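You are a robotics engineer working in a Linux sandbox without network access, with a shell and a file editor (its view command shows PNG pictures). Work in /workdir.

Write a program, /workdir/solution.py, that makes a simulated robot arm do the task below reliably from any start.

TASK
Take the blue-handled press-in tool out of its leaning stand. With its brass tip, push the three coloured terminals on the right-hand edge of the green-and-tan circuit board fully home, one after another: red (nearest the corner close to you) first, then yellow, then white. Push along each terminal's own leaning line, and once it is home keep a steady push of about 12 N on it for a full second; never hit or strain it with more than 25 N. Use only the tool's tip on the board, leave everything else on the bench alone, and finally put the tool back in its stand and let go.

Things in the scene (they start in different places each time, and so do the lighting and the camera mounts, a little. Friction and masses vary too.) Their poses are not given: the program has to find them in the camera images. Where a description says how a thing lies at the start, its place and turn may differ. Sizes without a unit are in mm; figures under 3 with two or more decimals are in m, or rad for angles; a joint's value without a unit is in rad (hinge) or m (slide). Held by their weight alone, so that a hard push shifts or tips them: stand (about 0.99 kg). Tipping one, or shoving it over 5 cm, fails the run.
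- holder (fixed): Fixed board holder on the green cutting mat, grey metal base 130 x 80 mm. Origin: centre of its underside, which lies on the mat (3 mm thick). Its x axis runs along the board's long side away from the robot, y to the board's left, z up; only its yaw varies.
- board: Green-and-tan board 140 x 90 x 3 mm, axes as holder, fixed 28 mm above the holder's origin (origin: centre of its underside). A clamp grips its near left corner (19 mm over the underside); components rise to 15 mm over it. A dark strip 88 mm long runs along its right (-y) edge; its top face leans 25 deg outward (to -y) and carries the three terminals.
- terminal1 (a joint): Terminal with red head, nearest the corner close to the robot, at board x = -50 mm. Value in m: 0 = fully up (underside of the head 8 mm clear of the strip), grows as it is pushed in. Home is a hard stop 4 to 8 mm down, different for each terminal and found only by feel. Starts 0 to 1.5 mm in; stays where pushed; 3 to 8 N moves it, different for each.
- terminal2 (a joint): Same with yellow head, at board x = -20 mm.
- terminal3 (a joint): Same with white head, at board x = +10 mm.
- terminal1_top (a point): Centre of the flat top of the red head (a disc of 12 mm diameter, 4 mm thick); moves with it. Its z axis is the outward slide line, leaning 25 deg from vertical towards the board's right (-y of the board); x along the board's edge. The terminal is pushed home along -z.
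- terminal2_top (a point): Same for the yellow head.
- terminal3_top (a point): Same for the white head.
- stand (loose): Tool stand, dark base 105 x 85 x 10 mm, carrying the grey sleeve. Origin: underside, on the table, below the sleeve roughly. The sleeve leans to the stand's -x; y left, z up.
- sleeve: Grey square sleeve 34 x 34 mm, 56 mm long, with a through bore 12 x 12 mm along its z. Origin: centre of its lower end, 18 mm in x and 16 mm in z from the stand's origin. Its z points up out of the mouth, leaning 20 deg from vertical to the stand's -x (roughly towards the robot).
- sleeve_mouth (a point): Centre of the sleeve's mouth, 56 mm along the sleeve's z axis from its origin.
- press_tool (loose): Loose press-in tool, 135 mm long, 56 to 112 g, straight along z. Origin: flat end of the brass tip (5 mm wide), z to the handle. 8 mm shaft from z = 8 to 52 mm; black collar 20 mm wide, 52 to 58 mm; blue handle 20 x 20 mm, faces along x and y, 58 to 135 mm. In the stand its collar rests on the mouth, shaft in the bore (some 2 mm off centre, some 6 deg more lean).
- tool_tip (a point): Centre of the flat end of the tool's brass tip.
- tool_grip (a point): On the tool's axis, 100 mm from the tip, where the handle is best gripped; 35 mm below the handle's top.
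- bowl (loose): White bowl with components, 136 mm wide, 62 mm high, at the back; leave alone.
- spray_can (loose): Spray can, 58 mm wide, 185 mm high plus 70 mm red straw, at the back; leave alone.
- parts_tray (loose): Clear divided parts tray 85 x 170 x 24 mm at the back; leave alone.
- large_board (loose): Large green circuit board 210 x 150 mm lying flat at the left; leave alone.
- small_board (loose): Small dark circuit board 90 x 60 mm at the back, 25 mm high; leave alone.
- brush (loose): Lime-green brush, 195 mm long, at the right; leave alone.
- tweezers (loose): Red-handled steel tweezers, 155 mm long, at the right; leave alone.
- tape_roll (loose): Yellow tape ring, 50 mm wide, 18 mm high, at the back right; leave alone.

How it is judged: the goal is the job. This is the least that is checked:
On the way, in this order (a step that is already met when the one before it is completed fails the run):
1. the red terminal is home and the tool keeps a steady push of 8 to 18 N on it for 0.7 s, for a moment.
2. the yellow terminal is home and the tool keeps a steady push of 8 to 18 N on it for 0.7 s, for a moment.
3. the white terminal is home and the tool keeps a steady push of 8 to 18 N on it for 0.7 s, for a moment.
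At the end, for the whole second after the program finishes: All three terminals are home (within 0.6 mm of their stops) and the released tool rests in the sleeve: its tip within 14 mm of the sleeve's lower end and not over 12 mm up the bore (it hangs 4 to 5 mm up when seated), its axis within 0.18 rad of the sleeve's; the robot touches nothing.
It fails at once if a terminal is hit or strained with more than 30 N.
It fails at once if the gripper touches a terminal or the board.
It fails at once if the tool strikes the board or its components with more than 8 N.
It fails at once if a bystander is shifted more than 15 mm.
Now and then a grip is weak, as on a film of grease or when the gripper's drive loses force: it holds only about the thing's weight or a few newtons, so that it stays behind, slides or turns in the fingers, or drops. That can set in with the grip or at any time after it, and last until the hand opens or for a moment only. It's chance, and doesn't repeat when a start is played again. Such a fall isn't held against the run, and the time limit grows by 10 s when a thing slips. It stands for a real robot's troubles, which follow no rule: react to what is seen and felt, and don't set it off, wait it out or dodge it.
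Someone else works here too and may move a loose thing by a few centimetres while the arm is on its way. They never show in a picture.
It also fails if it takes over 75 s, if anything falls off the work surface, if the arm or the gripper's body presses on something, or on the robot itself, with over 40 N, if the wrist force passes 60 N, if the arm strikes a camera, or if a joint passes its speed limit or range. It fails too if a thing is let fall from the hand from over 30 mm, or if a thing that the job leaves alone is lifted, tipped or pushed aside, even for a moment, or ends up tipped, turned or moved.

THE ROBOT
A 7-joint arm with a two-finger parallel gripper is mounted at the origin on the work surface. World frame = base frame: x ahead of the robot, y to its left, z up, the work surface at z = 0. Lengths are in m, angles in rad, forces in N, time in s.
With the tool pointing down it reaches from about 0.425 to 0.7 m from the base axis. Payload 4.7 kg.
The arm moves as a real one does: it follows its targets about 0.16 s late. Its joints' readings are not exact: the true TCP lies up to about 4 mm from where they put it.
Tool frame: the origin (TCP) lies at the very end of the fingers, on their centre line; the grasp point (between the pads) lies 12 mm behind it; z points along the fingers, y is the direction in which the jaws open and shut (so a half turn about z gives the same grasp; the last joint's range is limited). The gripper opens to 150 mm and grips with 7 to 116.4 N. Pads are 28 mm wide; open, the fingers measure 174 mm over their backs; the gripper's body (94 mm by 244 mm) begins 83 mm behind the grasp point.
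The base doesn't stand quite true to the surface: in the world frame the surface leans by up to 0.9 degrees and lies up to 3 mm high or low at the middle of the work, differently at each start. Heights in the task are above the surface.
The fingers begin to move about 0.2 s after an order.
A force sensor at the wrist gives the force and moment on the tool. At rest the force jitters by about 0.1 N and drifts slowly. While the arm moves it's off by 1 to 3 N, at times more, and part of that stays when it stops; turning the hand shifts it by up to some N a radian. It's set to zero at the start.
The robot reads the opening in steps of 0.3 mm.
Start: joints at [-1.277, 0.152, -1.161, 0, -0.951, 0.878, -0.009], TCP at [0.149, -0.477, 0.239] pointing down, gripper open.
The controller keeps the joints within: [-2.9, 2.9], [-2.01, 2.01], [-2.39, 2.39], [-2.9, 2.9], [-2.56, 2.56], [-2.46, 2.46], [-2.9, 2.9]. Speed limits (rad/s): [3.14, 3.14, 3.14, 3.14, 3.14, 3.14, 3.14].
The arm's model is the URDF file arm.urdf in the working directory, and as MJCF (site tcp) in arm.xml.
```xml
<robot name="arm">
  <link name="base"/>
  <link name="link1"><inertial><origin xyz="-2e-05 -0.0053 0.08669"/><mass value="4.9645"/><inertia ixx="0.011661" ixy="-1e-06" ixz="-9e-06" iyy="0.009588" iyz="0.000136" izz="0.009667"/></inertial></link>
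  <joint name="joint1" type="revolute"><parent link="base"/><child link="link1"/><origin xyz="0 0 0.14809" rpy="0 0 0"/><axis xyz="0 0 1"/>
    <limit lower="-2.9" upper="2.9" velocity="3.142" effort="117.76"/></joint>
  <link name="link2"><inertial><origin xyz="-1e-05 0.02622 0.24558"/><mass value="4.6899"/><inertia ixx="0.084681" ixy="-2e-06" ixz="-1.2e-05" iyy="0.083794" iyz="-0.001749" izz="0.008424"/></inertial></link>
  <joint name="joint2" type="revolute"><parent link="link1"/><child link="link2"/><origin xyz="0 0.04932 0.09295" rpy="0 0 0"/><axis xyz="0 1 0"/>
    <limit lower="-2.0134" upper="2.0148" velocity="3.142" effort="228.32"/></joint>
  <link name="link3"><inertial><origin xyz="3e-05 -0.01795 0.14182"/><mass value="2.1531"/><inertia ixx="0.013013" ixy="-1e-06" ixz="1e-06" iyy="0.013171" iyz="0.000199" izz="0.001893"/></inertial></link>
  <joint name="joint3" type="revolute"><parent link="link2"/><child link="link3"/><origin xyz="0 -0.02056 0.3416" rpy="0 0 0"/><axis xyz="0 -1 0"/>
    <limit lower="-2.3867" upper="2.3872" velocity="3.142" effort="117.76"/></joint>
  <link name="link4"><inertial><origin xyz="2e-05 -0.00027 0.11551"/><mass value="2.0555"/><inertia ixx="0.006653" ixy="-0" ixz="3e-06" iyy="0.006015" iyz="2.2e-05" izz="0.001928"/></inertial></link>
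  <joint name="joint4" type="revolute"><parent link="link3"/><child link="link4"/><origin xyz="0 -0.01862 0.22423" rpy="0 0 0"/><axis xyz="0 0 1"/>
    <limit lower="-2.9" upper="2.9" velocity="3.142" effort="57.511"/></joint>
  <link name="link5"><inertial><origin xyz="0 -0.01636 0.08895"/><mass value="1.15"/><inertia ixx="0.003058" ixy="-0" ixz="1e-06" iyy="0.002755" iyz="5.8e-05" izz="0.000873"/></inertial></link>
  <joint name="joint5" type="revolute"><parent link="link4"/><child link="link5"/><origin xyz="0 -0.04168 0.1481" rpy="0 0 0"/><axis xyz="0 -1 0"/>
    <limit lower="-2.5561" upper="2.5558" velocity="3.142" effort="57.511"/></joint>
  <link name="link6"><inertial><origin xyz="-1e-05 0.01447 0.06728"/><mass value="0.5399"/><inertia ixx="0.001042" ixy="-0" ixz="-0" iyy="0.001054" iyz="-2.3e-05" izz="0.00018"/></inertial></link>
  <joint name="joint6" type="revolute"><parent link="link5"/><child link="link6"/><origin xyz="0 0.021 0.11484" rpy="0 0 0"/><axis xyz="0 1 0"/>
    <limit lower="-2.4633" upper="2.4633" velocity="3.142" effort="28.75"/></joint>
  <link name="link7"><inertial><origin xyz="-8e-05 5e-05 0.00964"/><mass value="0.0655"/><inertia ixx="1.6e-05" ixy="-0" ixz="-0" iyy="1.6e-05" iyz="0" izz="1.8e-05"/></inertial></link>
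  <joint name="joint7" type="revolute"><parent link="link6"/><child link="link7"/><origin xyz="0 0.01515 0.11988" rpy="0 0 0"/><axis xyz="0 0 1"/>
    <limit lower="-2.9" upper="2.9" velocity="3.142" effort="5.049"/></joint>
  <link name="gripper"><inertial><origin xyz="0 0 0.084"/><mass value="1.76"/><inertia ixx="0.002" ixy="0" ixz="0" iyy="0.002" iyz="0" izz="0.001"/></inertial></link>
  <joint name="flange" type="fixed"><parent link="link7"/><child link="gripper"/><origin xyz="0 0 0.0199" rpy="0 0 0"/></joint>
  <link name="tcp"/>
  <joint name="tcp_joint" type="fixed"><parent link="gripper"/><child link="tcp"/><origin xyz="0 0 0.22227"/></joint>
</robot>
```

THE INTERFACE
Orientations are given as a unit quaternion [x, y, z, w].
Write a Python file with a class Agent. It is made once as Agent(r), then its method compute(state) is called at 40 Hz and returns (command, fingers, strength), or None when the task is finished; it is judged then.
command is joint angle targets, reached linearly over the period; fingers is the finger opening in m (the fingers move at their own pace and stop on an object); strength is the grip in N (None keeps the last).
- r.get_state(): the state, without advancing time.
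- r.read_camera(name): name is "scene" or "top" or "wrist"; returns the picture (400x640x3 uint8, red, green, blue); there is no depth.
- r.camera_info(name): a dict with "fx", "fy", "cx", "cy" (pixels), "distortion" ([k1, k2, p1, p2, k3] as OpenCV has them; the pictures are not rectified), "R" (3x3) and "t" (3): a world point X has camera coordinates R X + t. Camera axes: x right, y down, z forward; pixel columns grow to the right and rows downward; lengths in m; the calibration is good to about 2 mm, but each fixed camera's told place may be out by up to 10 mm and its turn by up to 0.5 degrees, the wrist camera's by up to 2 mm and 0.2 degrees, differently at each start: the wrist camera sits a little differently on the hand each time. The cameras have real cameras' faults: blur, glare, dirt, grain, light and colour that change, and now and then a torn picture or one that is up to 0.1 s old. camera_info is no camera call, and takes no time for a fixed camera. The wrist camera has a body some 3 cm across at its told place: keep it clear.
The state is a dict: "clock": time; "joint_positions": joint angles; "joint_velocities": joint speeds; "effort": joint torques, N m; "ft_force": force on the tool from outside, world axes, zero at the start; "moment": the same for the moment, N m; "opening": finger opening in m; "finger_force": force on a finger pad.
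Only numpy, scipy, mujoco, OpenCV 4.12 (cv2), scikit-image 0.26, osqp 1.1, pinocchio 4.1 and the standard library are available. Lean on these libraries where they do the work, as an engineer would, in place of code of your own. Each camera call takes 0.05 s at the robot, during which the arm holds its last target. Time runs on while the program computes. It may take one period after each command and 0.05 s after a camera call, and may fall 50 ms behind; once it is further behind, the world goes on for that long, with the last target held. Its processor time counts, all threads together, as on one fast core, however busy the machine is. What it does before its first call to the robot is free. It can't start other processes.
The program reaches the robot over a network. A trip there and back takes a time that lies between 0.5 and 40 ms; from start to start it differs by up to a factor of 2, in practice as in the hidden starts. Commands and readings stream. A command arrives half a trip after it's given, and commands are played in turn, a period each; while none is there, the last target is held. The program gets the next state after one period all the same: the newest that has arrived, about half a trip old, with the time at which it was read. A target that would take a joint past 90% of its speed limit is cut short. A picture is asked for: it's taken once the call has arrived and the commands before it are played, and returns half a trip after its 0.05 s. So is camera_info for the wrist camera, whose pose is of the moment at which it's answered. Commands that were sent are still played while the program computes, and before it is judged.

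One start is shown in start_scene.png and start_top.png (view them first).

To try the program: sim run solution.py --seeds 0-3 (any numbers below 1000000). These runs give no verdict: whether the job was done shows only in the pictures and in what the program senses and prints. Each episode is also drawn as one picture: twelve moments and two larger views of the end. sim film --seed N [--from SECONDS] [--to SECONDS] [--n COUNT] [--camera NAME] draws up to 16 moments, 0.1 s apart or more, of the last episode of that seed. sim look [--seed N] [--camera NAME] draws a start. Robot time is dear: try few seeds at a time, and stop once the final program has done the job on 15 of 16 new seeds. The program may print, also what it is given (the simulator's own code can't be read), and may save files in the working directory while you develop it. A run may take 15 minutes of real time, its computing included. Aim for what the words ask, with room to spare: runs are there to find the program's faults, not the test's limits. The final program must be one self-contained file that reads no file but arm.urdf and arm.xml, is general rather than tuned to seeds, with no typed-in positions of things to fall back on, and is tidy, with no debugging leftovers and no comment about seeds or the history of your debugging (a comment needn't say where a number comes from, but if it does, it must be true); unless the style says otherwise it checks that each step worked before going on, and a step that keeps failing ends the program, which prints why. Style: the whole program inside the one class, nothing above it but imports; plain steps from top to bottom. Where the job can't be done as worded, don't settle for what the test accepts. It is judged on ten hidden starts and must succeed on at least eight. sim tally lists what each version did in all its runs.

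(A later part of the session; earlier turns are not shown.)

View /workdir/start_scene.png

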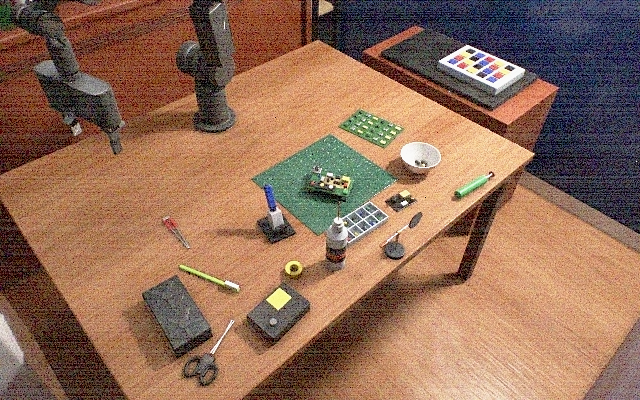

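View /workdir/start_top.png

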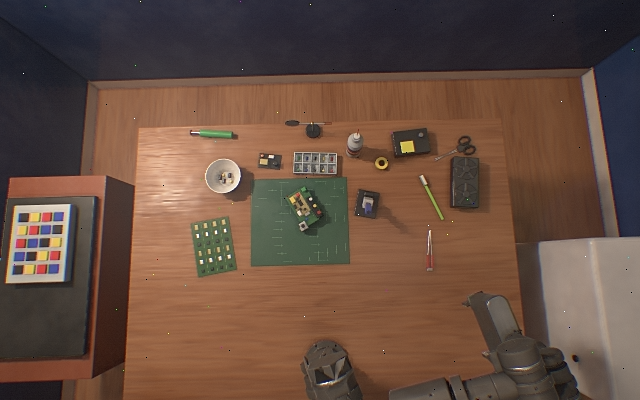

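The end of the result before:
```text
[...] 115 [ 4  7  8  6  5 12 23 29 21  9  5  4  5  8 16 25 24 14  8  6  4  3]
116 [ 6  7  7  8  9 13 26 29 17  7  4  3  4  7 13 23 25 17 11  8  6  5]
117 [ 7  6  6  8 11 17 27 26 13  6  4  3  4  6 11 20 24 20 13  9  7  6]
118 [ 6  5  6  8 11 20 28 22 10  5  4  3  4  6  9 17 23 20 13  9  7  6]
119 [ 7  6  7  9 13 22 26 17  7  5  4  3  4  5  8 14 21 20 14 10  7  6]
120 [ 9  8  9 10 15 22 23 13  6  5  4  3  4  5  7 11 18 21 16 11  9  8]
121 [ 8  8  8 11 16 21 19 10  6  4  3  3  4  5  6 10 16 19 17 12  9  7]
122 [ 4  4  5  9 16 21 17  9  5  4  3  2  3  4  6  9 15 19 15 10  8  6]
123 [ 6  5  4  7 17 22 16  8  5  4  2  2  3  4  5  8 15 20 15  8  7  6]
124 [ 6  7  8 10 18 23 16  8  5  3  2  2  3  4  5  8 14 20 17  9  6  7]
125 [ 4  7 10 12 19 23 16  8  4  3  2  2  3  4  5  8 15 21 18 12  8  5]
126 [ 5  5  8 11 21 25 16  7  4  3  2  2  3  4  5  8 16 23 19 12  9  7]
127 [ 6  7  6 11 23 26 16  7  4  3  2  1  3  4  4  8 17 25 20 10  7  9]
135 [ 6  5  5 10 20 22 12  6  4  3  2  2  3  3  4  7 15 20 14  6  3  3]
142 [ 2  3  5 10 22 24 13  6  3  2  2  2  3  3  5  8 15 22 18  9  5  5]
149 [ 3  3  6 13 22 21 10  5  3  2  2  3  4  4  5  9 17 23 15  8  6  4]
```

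```bash
cd /workdir; python - <<'E'
s=open('solution.py').read()
def between(a,b,new):
    global s
    i=s.index(a); j=s.index(b,i); s=s[:i]+new+s[j:]
def rep(a,b):
    global s
    assert s.count(a)==1,a; s=s.replace(a,b)
between('    def sight_tip','    # ------------------------------------------------------------------ fitting','''    def sight_tip(self, view):
        """The pixel at the end of the shaft that rises from behind the bracket, or None.

        Glare and gleam change the brass's colour, so it is known by its outline: end, taper and sides.
        """
        column, row = self.tip_pixel(view, self.held)
        first = np.array([round(column) - 6, 10])
        ends = first + np.dstack(np.meshgrid(np.arange(0, 12.1, 0.5), np.arange(0, self.BRACKET_ROW - 20, 0.5)))
        colour = 2 * view.rgb - view.rgb.mean(2, keepdims=True)     # differences in hue count double
        down, across = (norm(slope, axis=2) for slope in np.gradient(colour, axis=(0, 1)))
        level, upright = down / (down + across + 8), across / (down + across + 8)
        upright[self.BRACKET_ROW:] = upright[self.BRACKET_ROW]

        def support(edge, offsets):
            return np.mean([self.sample(edge, ends + offset) for offset in offsets], axis=0)

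        score = support(level, [(x, 0) for x in range(-2, 3)])
        for side in (-1, 1):
            score *= support(upright, [(side * (2.6 + 0.3 * y), y) for y in range(2, 9)])
            score *= support(upright, [(side * 6, y) for y in range(11, 36, 2)])
        score = score ** 0.2 * np.where(abs(ends[..., 1] - row) < 4, 1.1, 1)
        self.score = score
        return ends.reshape(-1, 2)[score.argmax()] if score.max() > 0.33 else None

''')
rep("""            return b - (r + g) / 2
""","""            return 200 * (b - (r + g) / 2) / (r + g + b + 30)
""")
rep("""        if name == "brass":
            return 1000 * (np.minimum(r, g) - b) / (r + g + b + 30)
""","")
rep('0.052), "brass")','0.052), None)')
rep("# A part is a convex shape and the shade that it has more of than its surroundings.","# A part is a convex shape and the shade that it has more of than its surroundings, if any.")
between('    def check_grip','    # ------------------------------------------------------------------ moving','''    def tip_pixel(self, view, held):
        return self.project(view, self.place(view.hand @ held, self.TIP_EDGE))

    def check_grip(self, view, tolerance=4, pushed=False):
        """Corrects the tool's pose in the hand by where its tip shows. Returns how far the tip was out.

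        More than `tolerance` pixels is a slip, and leaves the pose a guess. A push slides the tool up
        along its axis; its own weight slides it out, or swings it behind the bracket until it hangs plumb.
        """
        if not self.holding():
            return 0.0
        before, pixel = self.held, self.sight_tip(view)
        row, trusted_row = (self.tip_pixel(view, held)[1] for held in (before, self.trusted))
        slip = row < self.BRACKET_ROW - 15 if pixel is None else abs(pixel[1] - row) > tolerance
        if pixel is not None:
            start, spread = before, np.array([0.001, 0.002, 0.001, 0.015])
            if slip:
                swung = pixel[1] > trusted_row and not pushed
                start, spread = self.trusted, spread * ((1, 1, 1, 15) if swung else (1, 1, 20, 1))

            def moved(x):
                return start @ self.up(0.1) @ self.pose(x[:3] * spread[:3], (0, x[3] * spread[3], 0)) @ self.up(-0.1)

            self.held = moved(least_squares(lambda x: np.r_[2 * (self.tip_pixel(view, moved(x)) - pixel), x], np.zeros(4)).x)
        elif slip:
            self.held = self.pose((0, before[1, 3], 0)) @ self.grasp(self.slant - self.LEAN + 0.03, 0.108)
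        if slip:
            self.slipped = True
            self.say("the tool has slipped in the fingers")
        elif not self.slipped:
            self.trusted = self.held
        return norm(self.held[:3, 3] - before[:3, 3])

''')
rep("""    NAMES =""","""    TIP_EDGE = np.array([0.002, 0, 0])      # the point of the tool that the camera sees as its end
    NAMES =""")
rep("""        self.slipped = False        # whether""","""        self.trusted = None         # the same when it was last known well
        self.slipped = False        # whether""")
rep("""* (1, 0, 1)
""","""* (1, 0, 1)
        self.trusted = self.held
""")
between('    def return_tool','    def inspect_stand','''    def return_tool(self):
        yield from self.swing(self.above_sleeve())
        probes = iter((0.005, -0.01, 0.015, -0.02, 0.025, -0.03))
        bore = None
        for _ in range(2 * self.TRIES):
            view = yield from self.steady_look()
            shift = self.check_grip(view) + self.track_stand(view)
            gap = 0.03 if self.slipped or np.isinf(shift) else 0.012
            if self.holding() and bore is not None and shift < 0.004:
                bore = self.bore(self.held)
                depth = yield from self.insert(bore)
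                if not self.holding() or 0.02 < depth < np.inf:
                    yield from self.let_go()
                    return
                self.say("the tip missed the bore")
                if self.slipped and depth < np.inf:
                    self.measure_on_rim((yield from self.steady_look()), bore, next(probes, 0))
                    gap = 0.012
                yield from self.carry(self.hand() @ self.held @ self.up(0.012 if depth < np.inf else 0.08))
            if not self.holding():
                return
            bore = self.bore(self.held)
            yield from self.carry(bore @ self.up(self.MOUTH + gap))
        raise RuntimeError("cannot get the tool into the sleeve")

    def bore(self, held):
        """The sleeve's pose, spun about its axis if that is needed to bring the hand within reach."""
        spun = [self.stand @ self.sleeve @ self.pose(turn=(0, 0, spin)) for spin in (0, 0.5, -0.9, 0.9, -1.4)]
        for bore in spun:
            if all(self.reach(bore @ self.pose((0.005, 0, z)) @ inv(held)) is not None for z in (-0.01, 0.09)):
                return bore
        return spun[0]

    def insert(self, bore):
        """Lowers the tool, giving way sideways. Returns the tip's depth below the mouth where it was stopped,
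        or infinity if nothing stopped it."""
        zero = yield from self.rest_force()
        tip, force = self.feel(bore, zero)
        start, target = tip[2], np.array([0, 0, tip[2]])
        doubt = 0.01 if self.slipped else 0
        limit = 3.5
        while force[2] < limit and target[2] > -0.003 - 2 * doubt and self.holding():
            target[:2] += self.PERIOD * 0.003 * (force[:2] - np.clip(force[:2], -1, 1))
            target[2] -= self.PERIOD * (0.035 if 0.012 + doubt < target[2] < 0.04 - doubt else 0.014)
            yield from self.aim(bore, target)
            tip, felt = self.feel(bore, zero)
            force = (force + felt) / 2
            inside = tip[2] < self.MOUTH - 0.012 - doubt
            limit = 3.5 if inside or tip[2] > start - 0.004 else 1.1
            if inside and self.slipped:
                self.grip = self.LIGHT      # lets the bore turn the tool straight in the fingers
        yield from self.aim(bore, (*target[:2], tip[2]))
        return self.MOUTH - tip[2] if force[2] > 0.7 else np.inf

    def measure_on_rim(self, view, bore, probe):
        """With the tip on the sleeve's rim, learns where it is in the hand. A hidden tip is guessed `probe` aside."""
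        tool = view.hand @ self.held
        tip = self.place(inv(bore), tool[:3, 3]) + (probe, 0, 0)
        tip[2] = self.MOUTH
        pixel = self.sight_tip(view)
        if pixel is not None:
            def miss(xy):
                return self.project(view, self.place(bore, self.TIP_EDGE + (*xy, self.MOUTH))) - pixel

            tip[:2] = least_squares(miss, tip[:2]).x
        x, y, z = self.place(inv(tool) @ bore, tip)
        self.held = self.trusted = self.held @ self.pose((x, y, z), (0, -x / 0.1, 0))

''')
rep("(0.0003, 0.001, 0.01, 0.03, 0.01, 0.1)","(0.0003, 0.001, 0.01, 0.03, 0.01, 0.5)")
rep("""        zero = yield from self.rest_force()

        # Come down to a light touch.
        height = 0.02
""","""        zero = yield from self.rest_force()

        # Come down to a light touch, a little aside, as the base joint will drag the tip the other way.
        drag = np.cross((0, 0, 1), line[:3, 3]) @ line[:3, 1] / norm(line[:2, 3])
        aside, height = -0.0025 * drag, 0.02
""")
s=s.replace("(0, 0, height)","(0, aside, height)").replace("self.pose((0, aside, height), (twist","self.pose((0, 0, height), (twist")
rep("start + 0.0012","start + 0.0007")
rep("(55, 65, 75)","(48, 56, 65, 75)")
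open('solution.py','w').write(s)
s=open('dev/t5.py').read()
s=s.replace("o.append('%d:%s'%(k,t))","m=A.score.max(1); b=m.argmax(); o.append('%d:%s %.2f/%.2f'%(k,t,m.max(),m[abs(np.arange(len(m))-b)>8].max()))")
open('dev/t5.py','w').write(s)
E
python dev/t5.py; sed -i "s/for sh in ('brass',None)/for sh in (None,)/" dev/t7.py; python dev/t7.py 69899 10 11
cat > dev/t9.py <<'E'
from off import *
o=[]
for i in IDS:
    log,pics=load(i)
    for k,p in enumerate(pics):
        if p['name']!='wrist': continue
        for sh in ((0,) if p['held'] is None else (-44,30)):
            q=dict(p,im=np.roll(p['im'],sh,1),held=A.grasp(np.radians(45))); t=A.sight_tip(view(q)); o.append((round(float(A.score.max()),2),i,k,sh,t))
o.sort(key=lambda x:-x[0]); print(len(o),sum(x[4] is not None for x in o),o[:15])
E
python dev/t9.py
```

```text
08813 [ 372. -216.  110.] [566. 118.  35.] 6:[318. 111.] 0.73/0.57 7:[317.5 111. ] 0.71/0.58 8:[317.5 111. ] 0.72/0.64 9:[317.5 112. ] 0.70/0.62 11:[317.  108.5] 0.71/0.67 13:[317. 112.] 0.71/0.60 15:[318. 111.] 0.74/0.53 16:[318. 111.] 0.73/0.58 17:[310.  108.5] 0.39/0.30
60118 [ 482. -286.  110.] [502. 144.  35.] 5:[316. 111.] 0.54/0.46 6:[316. 111.] 0.76/0.60 7:[316. 111.] 0.76/0.56 8:[316. 111.] 0.72/0.57 10:[316. 111.] 0.73/0.57 12:[316. 111.] 0.74/0.54 14:[316. 111.] 0.61/0.54 15:[316. 110.] 0.57/0.46
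66960 [ 376. -214.  110.] [602. 230.  35.] 5:[317. 111.] 0.70/0.58 6:[317. 109.] 0.75/0.60 7:[317. 106.] 0.75/0.71 11:[317. 112.] 0.75/0.58 12:[317. 112.] 0.66/0.49 13:[317. 112.] 0.66/0.54 14:[317. 113.] 0.63/0.52 16:[317. 112.] 0.64/0.51 18:[317. 112.] 0.65/0.52 20:[317. 113.] 0.73/0.68 21:[317. 111.] 0.72/0.60
69899 [ 580. -220.  110.] [488. 174.  35.] 5:[317. 111.] 0.76/0.60 6:[317. 111.] 0.72/0.62 7:[317. 111.] 0.74/0.64 12:[315. 107.] 0.72/0.56 13:[316. 107.] 0.74/0.61 14:[316. 107.] 0.74/0.56 15:[316. 107.] 0.70/0.63 17:[316. 107.] 0.72/0.62 19:[316. 107.] 0.74/0.56 21:[316. 106.] 0.76/0.62
77927 [ 470. -244.  110.] [582.  36.  35.] 5:[316. 112.] 0.85/0.64 6:[316.  111.5] 0.77/0.61 7:[316. 111.] 0.77/0.63 8:[316. 112.] 0.76/0.60 10:[316. 112.] 0.77/0.60 12:[316. 111.] 0.78/0.62 14:[316. 111.] 0.77/0.68 15:[316. 112.] 0.78/0.64
91113 [ 520. -206.  110.] [530. 108.  35.] 6:[316.5 113. ] 0.68/0.53 7:[316. 112.] 0.65/0.52 8:[316. 113.] 0.66/0.53 9:[316. 112.] 0.63/0.52 11:[316. 110.] 0.68/0.62 13:[316. 111.] 0.67/0.55 15:[316. 112.] 0.73/0.52 16:[316.5 113. ] 0.67/0.53 17:None 0.33/0.26
0.41 [ 525.8 -179.3   13.7] [ 428.5 -202.5   15.6]
0.72 [ 336.3 -223.7   18.5] [ 433.7 -201.2   15.9]
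181 100 [(0.72, '77927', 9, -44, array([316.5,  34. ])), (0.65, '08813', 12, 30, array([315.5,  29. ])), (0.62, '08813', 11, 30, array([318.5,  16. ])), (0.61, '77927', 8, -44, array([317.,  10.])), (0.56, '69899', 16, -44, array([318.,  27.])), (0.56, '77927', 11, 30, array([315.,  16.])), (0.51, '08813', 13, -44, array([322.,  37.])), (0.51, '08813', 14, -44, array([321.,  33.])), (0.51, '69899', 18, 30, array([315.,  12.])), (0.51, '77927', 8, 30, array([314.,  40.])), (0.51, '77927', 9, 30, array([310.,  64.])), (0.5, '08813', 10, -44, array([317. ,  12.5])), (0.5, '60118', 8, -44, array([314.5,  11. ])), (0.49, '08813', 14, 30, array([313.,  18.])), (0.48, '60118', 9, -44, array([313.,  10.]))]
```

```bash
cd /workdir; cat > dev/ed.py <<'E'
s=open('solution.py').read()
def between(a,b,new):
    global s
    i=s.index(a); j=s.index(b,i); s=s[:i]+new+s[j:]
def rep(a,b):
    global s
    assert s.count(a)==1,(s.count(a),a); s=s.replace(a,b)
def save(): open('solution.py','w').write(s)
E
PYTHONPATH=dev python - <<'E'
from ed import *
between('        column, row = self.tip_pixel(view, self.held)\n        first','    # ------------------------------------------------------------------ fitting','''        column, row = self.tip_pixel(view, self.held)
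        handle_shows = self.shade(view.rgb[self.BRACKET_ROW, round(column)], "blue") > 12
        rows = np.arange(10, 85, 0.5) if handle_shows else np.arange(65, self.BRACKET_ROW - 8, 0.5)
        ends = np.dstack(np.meshgrid(column + np.arange(-5, 5.1, 0.5), rows))
        colour = 2 * view.rgb - view.rgb.mean(2, keepdims=True)     # differences in hue count double
        down, across = (norm(slope, axis=2) for slope in np.gradient(colour, axis=(0, 1)))
        level = cv2.morphologyEx(down, cv2.MORPH_TOPHAT, np.ones((5, 1))) / (down + across + 8)
        upright = cv2.morphologyEx(across, cv2.MORPH_TOPHAT, np.ones((1, 5))) / (down + across + 8)
        upright[self.BRACKET_ROW:] = upright[self.BRACKET_ROW]

        def support(edge, offsets):
            return np.mean([self.sample(edge, ends + offset) for offset in offsets], axis=0)

        score = support(level, [(x, 0) for x in range(-2, 3)])
        for side in (-1, 1):
            score *= support(upright, [(side * (2.6 + 0.3 * y), y) for y in range(2, 9)])
            score *= support(upright, [(side * 6, y) for y in range(11, 29, 2)])
            score *= support(upright, [(side * 6.2, y) for y in range(29, 47, 2)])
        score = score ** (1 / 7) * np.where(abs(ends[..., 1] - row) < 4, 1.15, 1)
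        self.score = score
        if score.max() < 0.17:
            return None
        column, row = ends.reshape(-1, 2)[score.argmax()]
        rows = round(row) + np.arange(-3, 4)
        return np.array([column, np.average(rows, weights=down[rows, round(column)] ** 2 + 1e-9)])

''')
save()
E
python dev/t5.py; python dev/t9.py
```

```text
08813 [ 372. -216.  110.] [566. 118.  35.] 6:[318.  110.9] 0.61/0.33 7:[317.5 111. ] 0.40/0.20 8:[317.5 111.1] 0.41/0.20 9:[317.5 107.7] 0.32/0.22 11:[317.5 107.4] 0.34/0.30 13:[317.5 107.9] 0.35/0.21 15:[318.  110.9] 0.66/0.33 16:[318.  110.9] 0.61/0.32 17:None 0.05/0.05
60118 [ 482. -286.  110.] [502. 144.  35.] 5:[316.  110.7] 0.41/0.26 6:[316.1 110.8] 0.46/0.20 7:[316.1 110.8] 0.45/0.22 8:[316.1 110.7] 0.38/0.23 10:[315.9 110.7] 0.41/0.23 12:[315.9 110.6] 0.40/0.23 14:[315.8 110.8] 0.38/0.30 15:[315.8 110.2] 0.34/0.19
66960 [ 376. -214.  110.] [602. 230.  35.] 5:[317. 109.] 0.57/0.38 6:[317.1 108.8] 0.62/0.47 7:[317.2 106.1] 0.57/0.50 11:[317. 112.] 0.64/0.29 12:[317.  111.7] 0.30/0.21 13:[316.7 112.2] 0.31/0.14 14:[316.8 112.1] 0.27/0.15 16:[316.9 111.9] 0.25/0.16 18:[317.1 112.1] 0.27/0.18 20:[317.  112.2] 0.59/0.43 21:[316.8 112. ] 0.56/0.40
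69899 [ 580. -220.  110.] [488. 174.  35.] 5:[317.  111.4] 0.71/0.42 6:[316.7 111.5] 0.63/0.52 7:[317.  111.9] 0.65/0.46 12:[315.8 108.1] 0.44/0.36 13:[315.8 107. ] 0.40/0.30 14:[315.7 106.9] 0.37/0.21 15:[316.  107.1] 0.33/0.22 17:[315.7 106.8] 0.34/0.23 19:[316.  106.7] 0.33/0.21 21:[315.9 106.8] 0.65/0.40
77927 [ 470. -244.  110.] [582.  36.  35.] 5:[316.  111.6] 0.76/0.45 6:[316.1 111.5] 0.44/0.28 7:[316.  111.5] 0.59/0.42 8:[316.2 111.8] 0.48/0.27 10:[316.3 111.5] 0.45/0.27 12:[316.4 111.8] 0.46/0.29 14:[316.4 112.1] 0.68/0.45 15:[316.1 112.1] 0.67/0.46
91113 [ 520. -206.  110.] [530. 108.  35.] 6:[316.5 112. ] 0.54/0.33 7:[316.  112.1] 0.27/0.17 8:[316.  112.1] 0.29/0.15 9:[316.  111.5] 0.27/0.20 11:[316.5 109.4] 0.27/0.20 13:[316.  111.3] 0.29/0.15 15:[316.5 112.2] 0.62/0.34 16:[316.5 112.2] 0.55/0.34 17:None 0.06/0.04
181 11 [(0.25, '77927', 7, -44, array([317. , 137.5])), (0.24, '60118', 7, 30, array([319. , 141.7])), (0.23, '77927', 5, -44, array([321. , 138.3])), (0.2, '69899', 17, 30, array([315. , 138.8])), (0.2, '69899', 19, -44, array([316. , 141.6])), (0.19, '69899', 15, -44, array([312. , 138.5])), (0.19, '77927', 14, 30, array([320.5,  82.3])), (0.18, '69899', 6, 30, array([321. ,  83.5])), (0.17, '60118', 10, 30, array([319.5, 142.1])), (0.17, '69899', 14, -44, None), (0.17, '77927', 7, 30, None), (0.17, '77927', 14, -44, array([312. ,  76.8])), (0.17, '77927', 15, 30, array([316. ,  80.5])), (0.16, '69899', 7, -44, None), (0.16, '69899', 19, 30, None)]
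```

```bash
cd /workdir; PYTHONPATH=dev python - <<'E'
from ed import *
rep("np.ones((5, 1))","np.ones((7, 1))"); rep("np.ones((1, 5))","np.ones((1, 7))")
rep("= upright[self.BRACKET_ROW]\n","= upright[self.BRACKET_ROW - 8:self.BRACKET_ROW].min(0)\n")
rep("np.arange(65, self.BRACKET_ROW - 8, 0.5)","np.arange(65, self.BRACKET_ROW - 12, 0.5)")
rep("if score.max() < 0.17","if score.max() < 0.2")
rep("np.isinf(shift) else 0.012","np.isinf(shift) else 0.016"); rep("                    gap = 0.012","                    gap = 0.016")
rep("row < self.BRACKET_ROW - 15","row < self.BRACKET_ROW - 18")
rep("(45, 41, 37, 33)","(45, 40, 36)")
save()
E
python dev/t5.py; python dev/t9.py
```

```bash
cd /workdir; sed -i "s/c=T\[T\[:,5\]>1.3\]/c=T[(T[:,5]>1.3)\&(T[:,2]<6)]/; s/'%.1f tip %s exp %s'%(self.state\['clock'\],p,/'%.1f tip %.2f %s exp %s'%(self.state['clock'],getattr(self,'score',np.zeros(1)).max(),p,/" dev/hook.py; cat solution.py dev/hook.py > dev/p4.py; sim run dev/p4.py --seeds 8-13
```

```text
08813 [ 372. -216.  110.] [566. 118.  35.] 6:[318.  110.9] 0.69/0.35 7:[317. 111.] 0.54/0.29 8:[317.5 111.1] 0.57/0.33 9:[317.5 107.7] 0.48/0.32 11:[317.  107.4] 0.53/0.41 13:[317.5 107.9] 0.48/0.31 15:[318.  110.9] 0.71/0.39 16:[318.  110.9] 0.69/0.33 17:None 0.08/0.06
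60118 [ 482. -286.  110.] [502. 144.  35.] 5:[316.  110.7] 0.47/0.29 6:[316.1 110.7] 0.63/0.41 7:[316.1 110.8] 0.61/0.34 8:[316.1 110.7] 0.53/0.33 10:[315.9 110.7] 0.57/0.39 12:[315.9 110.5] 0.57/0.31 14:[315.8 110.8] 0.39/0.36 15:[315.8 110.2] 0.42/0.24
66960 [ 376. -214.  110.] [602. 230.  35.] 5:[317.  109.1] 0.67/0.46 6:[317.1 108.8] 0.72/0.54 7:[317.2 106.1] 0.68/0.61 11:[317. 112.] 0.75/0.41 12:[317.  111.7] 0.43/0.31 13:[316.7 112.2] 0.47/0.25 14:[316.8 112.1] 0.43/0.27 16:[316.9 111.9] 0.44/0.26 18:[317.1 112.1] 0.43/0.28 20:[317.  112.2] 0.69/0.54 21:[316.8 112. ] 0.68/0.53
69899 [ 580. -220.  110.] [488. 174.  35.] 5:[317.  111.4] 0.76/0.50 6:[316.7 111.5] 0.69/0.60 7:[317.  111.9] 0.71/0.53 12:[315.8 108.1] 0.52/0.39 13:[315.8 107. ] 0.58/0.41 14:[315.7 106.9] 0.55/0.35 15:[316.  107.1] 0.50/0.35 17:[315.7 106.8] 0.53/0.38 19:[316.  106.7] 0.52/0.32 21:[315.9 106.8] 0.74/0.50
77927 [ 470. -244.  110.] [582.  36.  35.] 5:[316.  111.6] 0.84/0.52 6:[316.1 111.5] 0.61/0.41 7:[316.  111.5] 0.65/0.44 8:[316.2 111.8] 0.64/0.37 10:[316.3 111.5] 0.58/0.37 12:[316.4 111.8] 0.63/0.39 14:[315.9 112.1] 0.75/0.54 15:[316.1 112.1] 0.77/0.57
91113 [ 520. -206.  110.] [530. 108.  35.] 6:[316.5 112. ] 0.63/0.43 7:[316.  112.1] 0.38/0.21 8:[316.  112.1] 0.44/0.23 9:[316.  111.5] 0.37/0.30 11:[316.5 109.4] 0.38/0.26 13:[316.  111.3] 0.41/0.21 15:[316.5 112.2] 0.71/0.44 16:[316.5 112.2] 0.63/0.43 17:None 0.07/0.06
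181 6 [(0.25, '77927', 14, -44, array([312. ,  76.8])), (0.23, '69899', 7, -44, array([316.9,  65.3])), (0.23, '77927', 15, 30, array([316. ,  80.5])), (0.22, '77927', 7, 30, array([312. , 114.7])), (0.21, '77927', 14, 30, array([320.5,  82.3])), (0.2, '69899', 6, 30, array([321. ,  83.5])), (0.2, '69899', 7, 30, None), (0.2, '77927', 9, 30, None), (0.19, '08813', 9, 30, None), (0.19, '66960', 15, 30, None), (0.19, '77927', 15, -44, None), (0.18, '08813', 10, 30, None), (0.18, '69899', 18, -44, None), (0.18, '69899', 21, 30, None), (0.17, '08813', 11, -44, None)]
```

```text
seed 8: ran (43.92 s, 0.95 s of it while the program computed)
  peaks (forces smoothed over 0.04 s; joint_speed as a share of its limit): {'wrist_N': 14.37, 'joint_speed': 0.5}
  printed:
     18.7 s  red terminal home after 6.0 mm, held at 11.8 N
       press 4.8s touch -0.8 x -1.1..0.4 y -0.6..1.1 Fmax 12.2 end [-1.1 -0.6 -6.8  1.6  1.8 12.1]
     25.1 s  yellow terminal home after 4.8 mm, held at 11.7 N
       press 4.9s touch 0.1 x -0.8..0.7 y -0.6..1.1 Fmax 12.2 end [-0.8 -0.6 -4.8  1.7  1.1 12. ]
     31.6 s  white terminal home after 6.3 mm, held at 11.7 N
       press 5.0s touch -0.3 x -0.3..0.9 y -0.4..1.1 Fmax 12.1 end [-0.3 -0.4 -6.6  1.8  1.4 12. ]
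       insert 0.05209399957920161 side max 1.3 axial in top 25mm 0.6 end [-0.3  0.1  3.9  0.2  0.5  4.9]
     42.3 s  done: three terminals home, tool seated in its stand
    saved 21056
seed 9: ran (43.19 s, 0.75 s of it while the program computed)
  peaks (forces smoothed over 0.04 s; joint_speed as a share of its limit): {'wrist_N': 14.59, 'joint_speed': 0.47}
  printed:
     19.2 s  red terminal home after 6.3 mm, held at 11.8 N
       press 4.5s touch 0.4 x -0.6..0.5 y -0.2..1.0 Fmax 12.1 end [-0.6 -0.2 -5.9  3.2  1.8 12. ]
     25.2 s  yellow terminal home after 3.8 mm, held at 11.7 N
       press 4.6s touch -0.2 x -0.7..0.4 y -0.2..1.0 Fmax 12.2 end [-0.7 -0.2 -4.   3.1  1.7 12.2]
     31.4 s  white terminal home after 6.1 mm, held at 11.8 N
       press 4.8s touch -0.2 x -0.5..0.6 y -0.3..0.9 Fmax 12.2 end [-0.5 -0.3 -6.2  2.9  1.9 12. ]
       insert 0.05217048692940968 side max 1.2 axial in top 25mm 0.7 end [-0.2 -0.   3.8  1.2 -0.1  4.8]
     41.7 s  done: three terminals home, tool seated in its stand
    saved 35369
seed 10: ran (43.95 s, 0.78 s of it while the program computed)
  peaks (forces smoothed over 0.04 s; joint_speed as a share of its limit): {'wrist_N': 14.42, 'joint_speed': 0.41}
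  printed:
     18.4 s  red terminal home after 5.5 mm, held at 11.7 N
       press 5.2s touch -1.0 x -1.2..0.3 y -0.4..1.0 Fmax 12.2 end [-1.1 -0.4 -6.5  1.8  2.1 12.1]
     25.2 s  yellow terminal home after 4.0 mm, held at 11.8 N
       press 5.4s touch 0.1 x -0.2..1.1 y -0.8..0.2 Fmax 12.2 end [-0.2 -0.8 -3.9  2.6  1.2 12.1]
     32.0 s  white terminal home after 6.3 mm, held at 11.7 N
       press 5.3s touch 0.2 x 0.4..2.2 y -1.0..0.1 Fmax 12.1 end [ 0.4 -1.  -6.2  2.3  1.5 12. ]
       insert 0.05193038536160636 side max 1.3 axial in top 25mm 0.7 end [-0.2  0.1  4.1  1.2  0.3  5.3]
     42.4 s  done: three terminals home, tool seated in its stand
    saved 39790
seed 11: ran (42.92 s, 0.68 s of it while the program computed)
  peaks (forces smoothed over 0.04 s; joint_speed as a share of its limit): {'wrist_N': 14.67, 'joint_speed': 0.47}
  printed:
     19.0 s  red terminal home after 5.3 mm, held at 11.7 N
       press 4.6s touch -1.0 x -0.7..0.4 y -0.8..-0.6 Fmax 12.1 end [-0.6 -0.6 -6.4  2.6 -0.6 12.1]
     25.1 s  yellow terminal home after 4.7 mm, held at 11.8 N
       press 4.7s touch 0.6 x -0.8..0.0 y -0.8..-0.6 Fmax 12.1 end [-0.8 -0.6 -4.1  2.3 -0.5 11.9]
     31.5 s  white terminal home after 7.3 mm, held at 11.7 N
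       press 4.9s touch -0.3 x -0.4..0.4 y -0.6..-0.4 Fmax 12.2 end [-0.3 -0.5 -7.5  1.9 -0.4 11.9]
       insert 0.05203902810906617 side max 2.2 axial in top 25mm 0.5 end [-1.5  0.2  4.   1.   0.1  5.1]
     41.4 s  done: three terminals home, tool seated in its stand
    saved 27648
seed 12: ran (42.83 s, 0.6 s of it while the program computed)
  peaks (forces smoothed over 0.04 s; joint_speed as a share of its limit): {'wrist_N': 14.31, 'joint_speed': 0.53}
  printed:
     18.3 s  red terminal home after 6.2 mm, held at 11.7 N
       press 4.5s touch -0.1 x -1.1..0.2 y -0.0..1.0 Fmax 12.1 end [-1.1  0.  -6.2  2.1  1.3 12. ]
     24.6 s  yellow terminal home after 4.8 mm, held at 11.8 N
       press 4.9s touch -0.2 x -1.2..0.3 y -0.1..1.0 Fmax 12.3 end [-1.2 -0.1 -5.   1.7  1.9 12.3]
     31.1 s  white terminal home after 6.9 mm, held at 11.7 N
       press 5.0s touch 0.1 x -1.2..0.3 y -0.3..0.9 Fmax 12.2 end [-1.1 -0.3 -6.8  1.9  1.9 12.2]
       insert 0.051972357646303445 side max 1.5 axial in top 25mm 0.5 end [-0.8  0.1  4.   1.2  0.1  6.8]
     41.2 s  done: three terminals home, tool seated in its stand
    saved 96677
seed 13: ran (44.23 s, 0.56 s of it while the program computed)
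  peaks (forces smoothed over 0.04 s; joint_speed as a share of its limit): {'wrist_N': 14.7, 'joint_speed': 0.53}
  printed:
     18.7 s  red terminal home after 6.2 mm, held at 11.8 N
       press 4.6s touch 0.1 x -0.1..2.1 y -1.1..0.9 Fmax 12.2 end [ 1.3 -1.1 -6.1  2.8  1.8 12. ]
     25.5 s  yellow terminal home after 4.5 mm, held at 11.6 N
       press 5.1s touch 0.1 x -0.1..0.8 y -0.3..0.9 Fmax 12.2 end [-0.1 -0.2 -4.4  2.8  2.2 12. ]
     32.1 s  white terminal home after 6.3 mm, held at 11.7 N
       press 5.1s touch -0.3 x -0.1..1.9 y -1.0..0.9 Fmax 12.1 end [ 1.4 -1.  -6.5  2.3  1.7 11.9]
       insert 0.05224806192492366 side max 1.6 axial in top 25mm 0.8 end [-2.1  0.3  3.8  1.6  0.4  6.4]
     42.7 s  done: three terminals home, tool seated in its stand
    saved 25136
seed 8 drawn, picture: /workdir/pics/film_21_8.png
seed 9 drawn, picture: /workdir/pics/film_21_9.png
seed 10 drawn, picture: /workdir/pics/film_21_10.png
seed 11 drawn, picture: /workdir/pics/film_21_11.png
seed 12 drawn, picture: /workdir/pics/film_21_12.png
seed 13 drawn, picture: /workdir/pics/film_21_13.png
6 run
```

```bash
cd /workdir; cat > dev/qs.py <<'E'
import sys,re,collections
for i in sys.argv[1:]:
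    d=collections.defaultdict(list); L=open(f'dev/run_{i}.txt').read().splitlines(); best={}
    for l in L:
        w=l.split()
        if w[1]=='tip': d['tip'].append(float(w[2])); n=re.findall(r'[\d.]+',l); d['drow'].append(round(float(n[3])-float(n[5]),1) if len(n)==6 else None)
        elif w[1] in('track_stand','inspect_stand'): best[w[0],w[1]]=max(best.get((w[0],w[1]),0),float(w[2][1:]))
        else: d[w[1]].append(float(w[2][1:]))
    for (t,k),q in best.items(): d[k].append(q)
    print(i,{k:(min(v) if k!='drow' else v) for k,v in d.items()},L[0].split('at')[1])
E
python dev/qs.py 21056 35369 39790 27648 96677 25136; python dev/sheet.py 25136 c
```

View /workdir/z.png

```text
21056 {'find_stand': 0.89, 'tip': 0.55, 'drow': [-2.7, -0.2, -0.1, -0.2, 0.2, 0.0, -0.3, 0.4], 'find_terminals': 0.99, 'press_terminals': 0.84, 'track_stand': 0.89, 'inspect_stand': 1.0}  [ 562.7 -352.1   -3.6]
35369 {'find_stand': 0.93, 'tip': 0.38, 'drow': [-1.1, 0.0, 0.0, 0.2, -0.2, -0.2, 0.1, 0.2], 'find_terminals': 0.99, 'press_terminals': 1.0, 'track_stand': 0.83, 'inspect_stand': 1.0}  [ 551.2 -172.7   -2.8]
39790 {'find_stand': 0.92, 'tip': 0.42, 'drow': [-2.9, -0.2, 0.0, -0.2, -0.1, 0.1, 0.4, 0.0], 'find_terminals': 1.0, 'press_terminals': 1.0, 'track_stand': 0.92, 'inspect_stand': 0.97}  [ 496.4 -365.5   -4.6]
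27648 {'find_stand': 0.9, 'tip': 0.56, 'drow': [-2.9, -0.4, 0.5, -0.1, -0.1, 0.1, 0.2, 0.0], 'find_terminals': 0.91, 'press_terminals': 0.89, 'track_stand': 0.79, 'inspect_stand': 0.97}  [ 492.6 -250.5   -5.8]
96677 {'find_stand': 0.87, 'tip': 0.6, 'drow': [-6.0, -0.1, 0.0, 0.1, -0.4, 0.0, 0.4, -0.1], 'find_terminals': 0.86, 'press_terminals': 0.92, 'track_stand': 0.82, 'inspect_stand': 0.98}  [ 472.1 -226.1   -0.1]
25136 {'find_stand': 0.91, 'tip': 0.38, 'drow': [1.7, -0.2, 0.4, 0.0, -0.1, -0.3, 0.1, 0.4], 'find_terminals': 0.97, 'press_terminals': 1.0, 'track_stand': 0.81, 'inspect_stand': 0.97}  [ 504.7 -303.6   -3. ]
```

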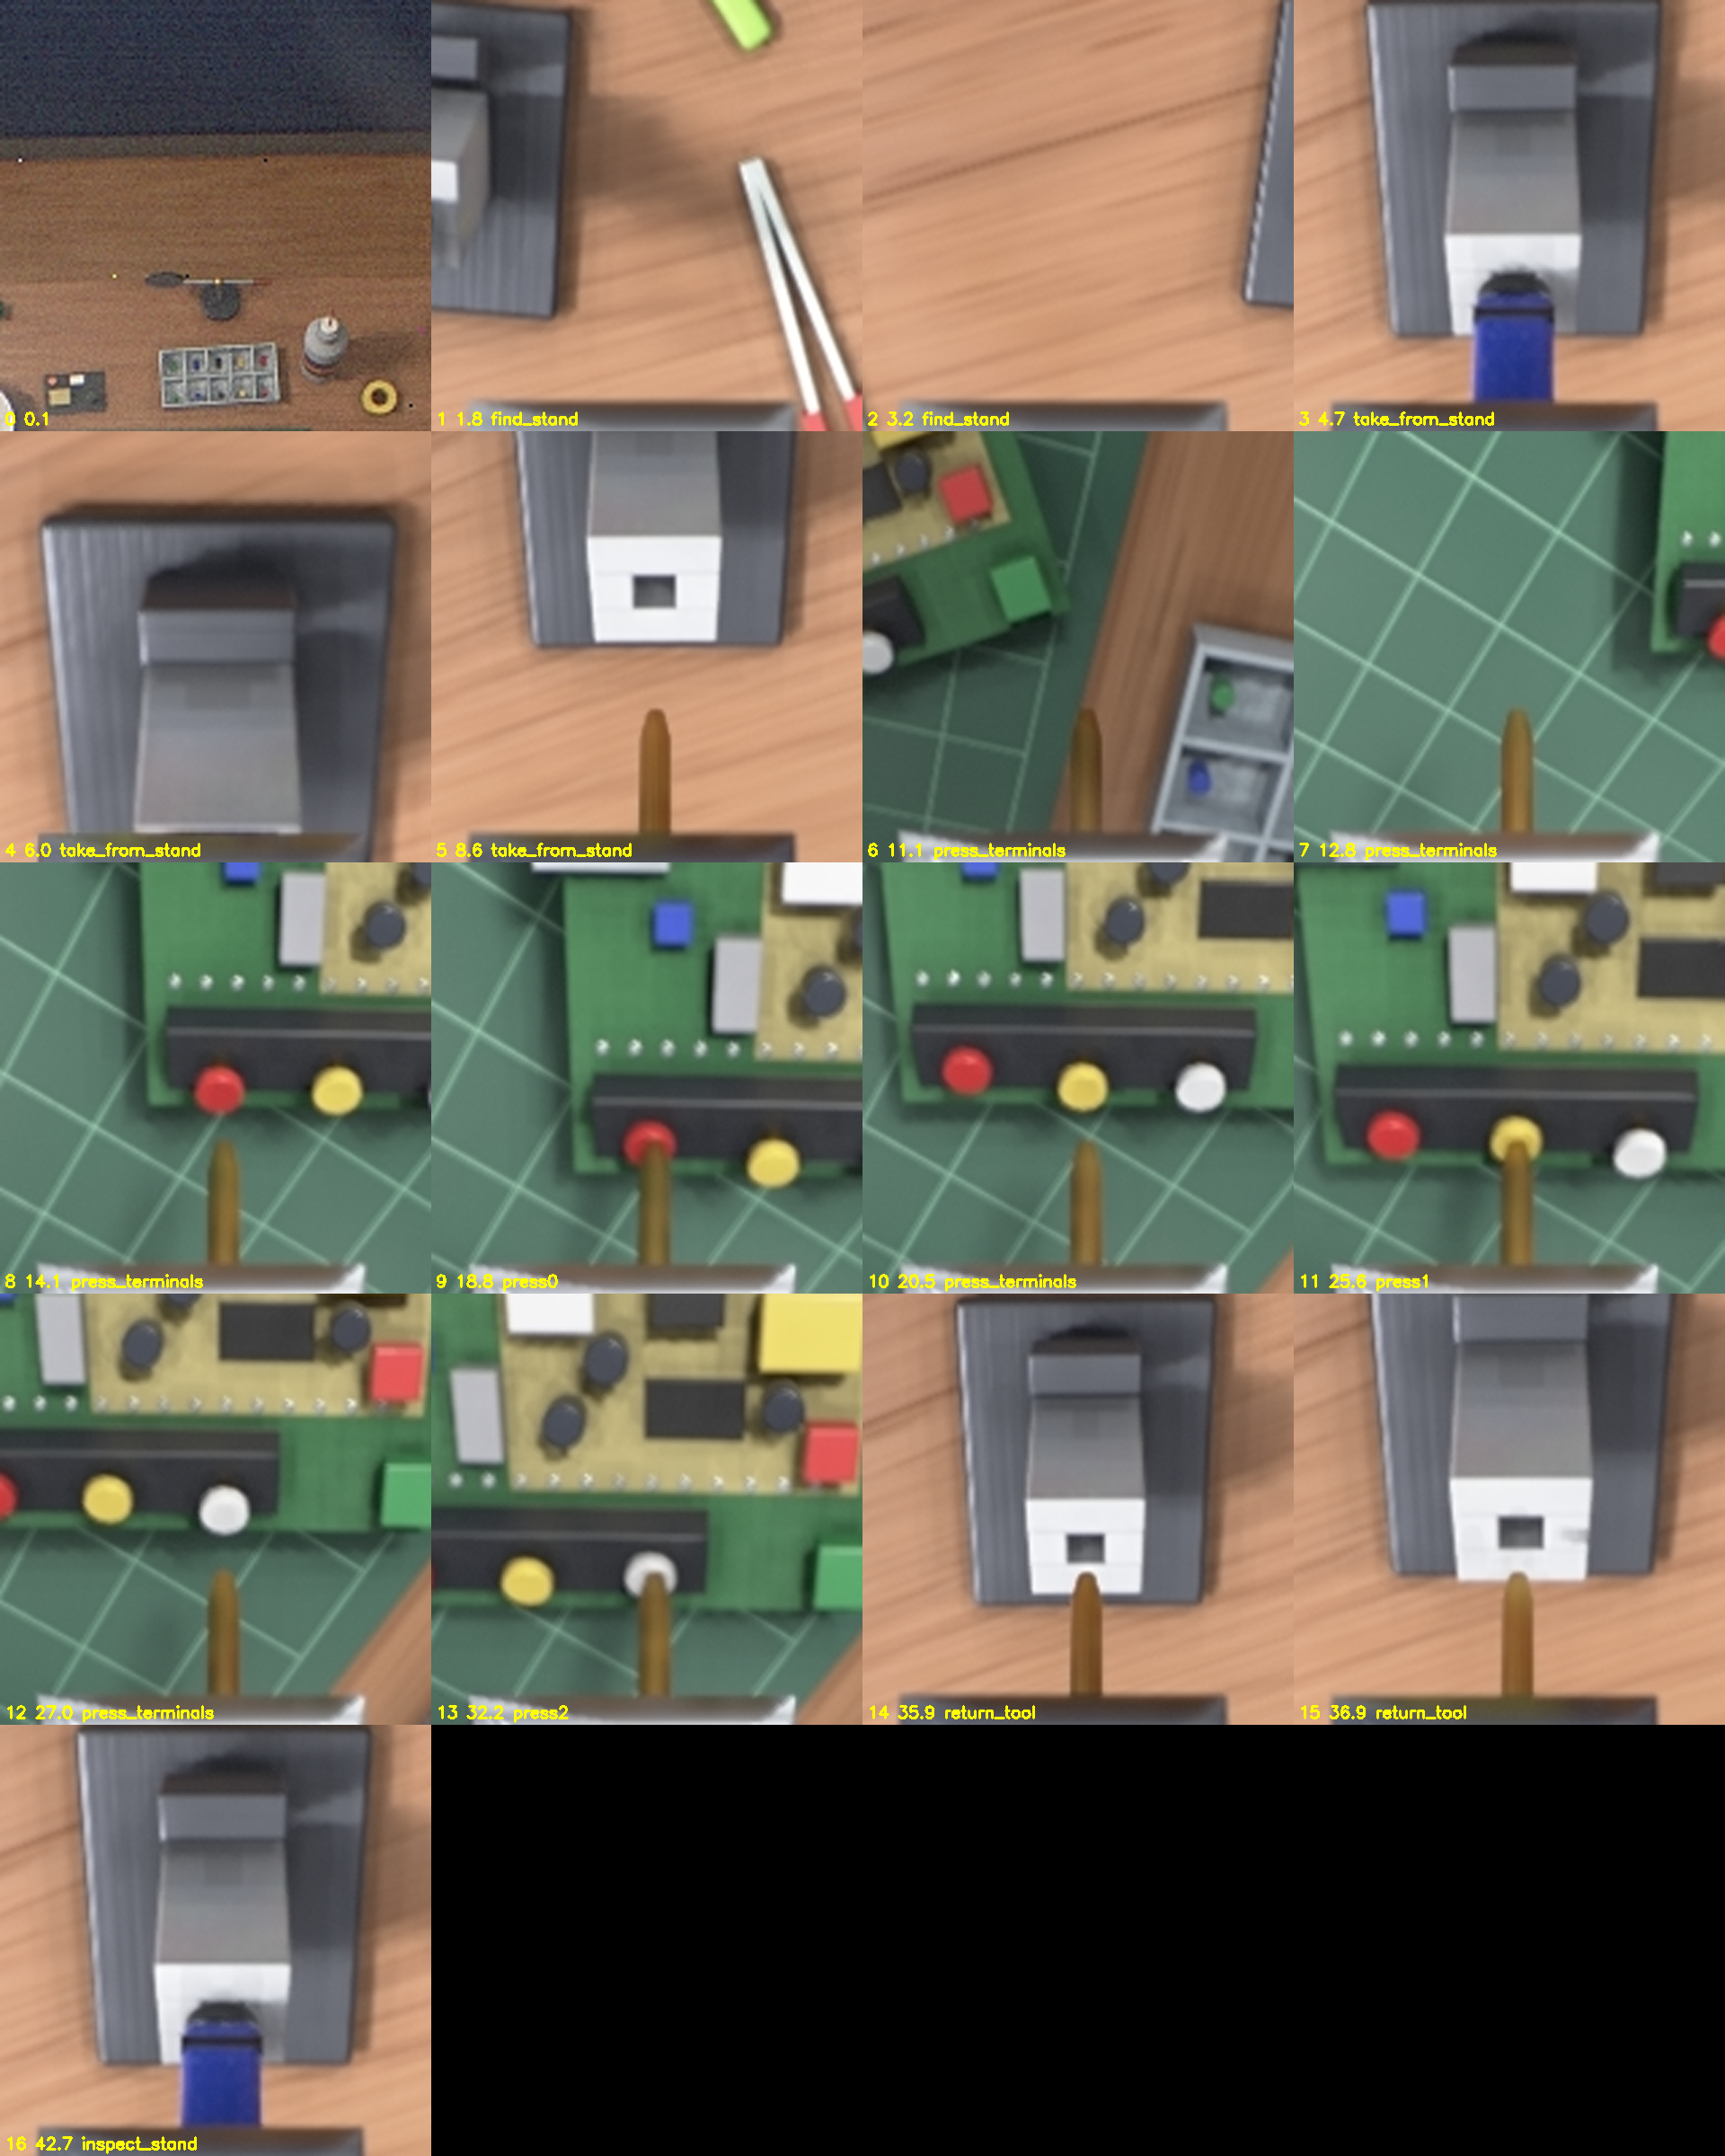

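```bash
cd /workdir; cat > dev/can.py <<'E'
from off import *
body=np.mgrid[-0.047:0.047:9j,-0.122:0.122:21j,-0.19:-0.095:6j].reshape(3,-1).T
cam=np.mgrid[-.092:-.05:4j,-.02:.015:3j,-.217:-.13:6j].reshape(3,-1).T
P=np.vstack([body,cam]); ims=[]
for i in (sys.argv[1:] or IDS):
    log,pics=load(i); v=view(pics[0])
    rgb,_,pts=A.plan_view(v,(.79,-.14,.165),(.06,.08),.002); w=cv2.GaussianBlur(rgb.min(2),(0,0),6); c=pts[w.argmax()]
    best=(9,)
    for st,q,t in log[::2]:
        X=A.place(A.hand_at(st['joint_positions']),P); r=norm(X[:,:2]-c[:2],axis=1)
        d=np.minimum(np.hypot(np.maximum(r-.029,0),np.maximum(X[:,2]-.185,0)),np.hypot(r,np.maximum(X[:,2]-.255,0))).min()
        best=min(best,(d,st['clock'],t))
    print(i,c*1e3,'clear %.0f mm at %.1f %s'%(best[0]*1e3,*best[1:]))
E
python dev/can.py
```

```text
08813 [ 796. -118.  165.] clear 132 mm at 11.6 carry
21056 [ 764. -116.  165.] clear 29 mm at 10.0 press_terminals
25136 [800. -98. 165.] clear 23 mm at 9.8 press_terminals
27648 [ 730. -130.  165.] clear 4 mm at 9.5 press_terminals
35369 [ 788. -106.  165.] clear 85 mm at 40.3 return_tool
39790 [730. -94. 165.] clear 29 mm at 9.7 press_terminals
60118 [ 762. -100.  165.] clear 69 mm at 9.7 press_terminals
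66960 [ 758. -126.  165.] clear 60 mm at 22.0 press_terminals
69899 [772. -98. 165.] clear 62 mm at 6.3 take_from_stand
77927 [ 776. -106.  165.] clear 44 mm at 9.7 press_terminals
91113 [ 750. -122.  165.] clear 53 mm at 11.6 carry
96677 [ 736. -136.  165.] clear 87 mm at 9.4 press_terminals
```

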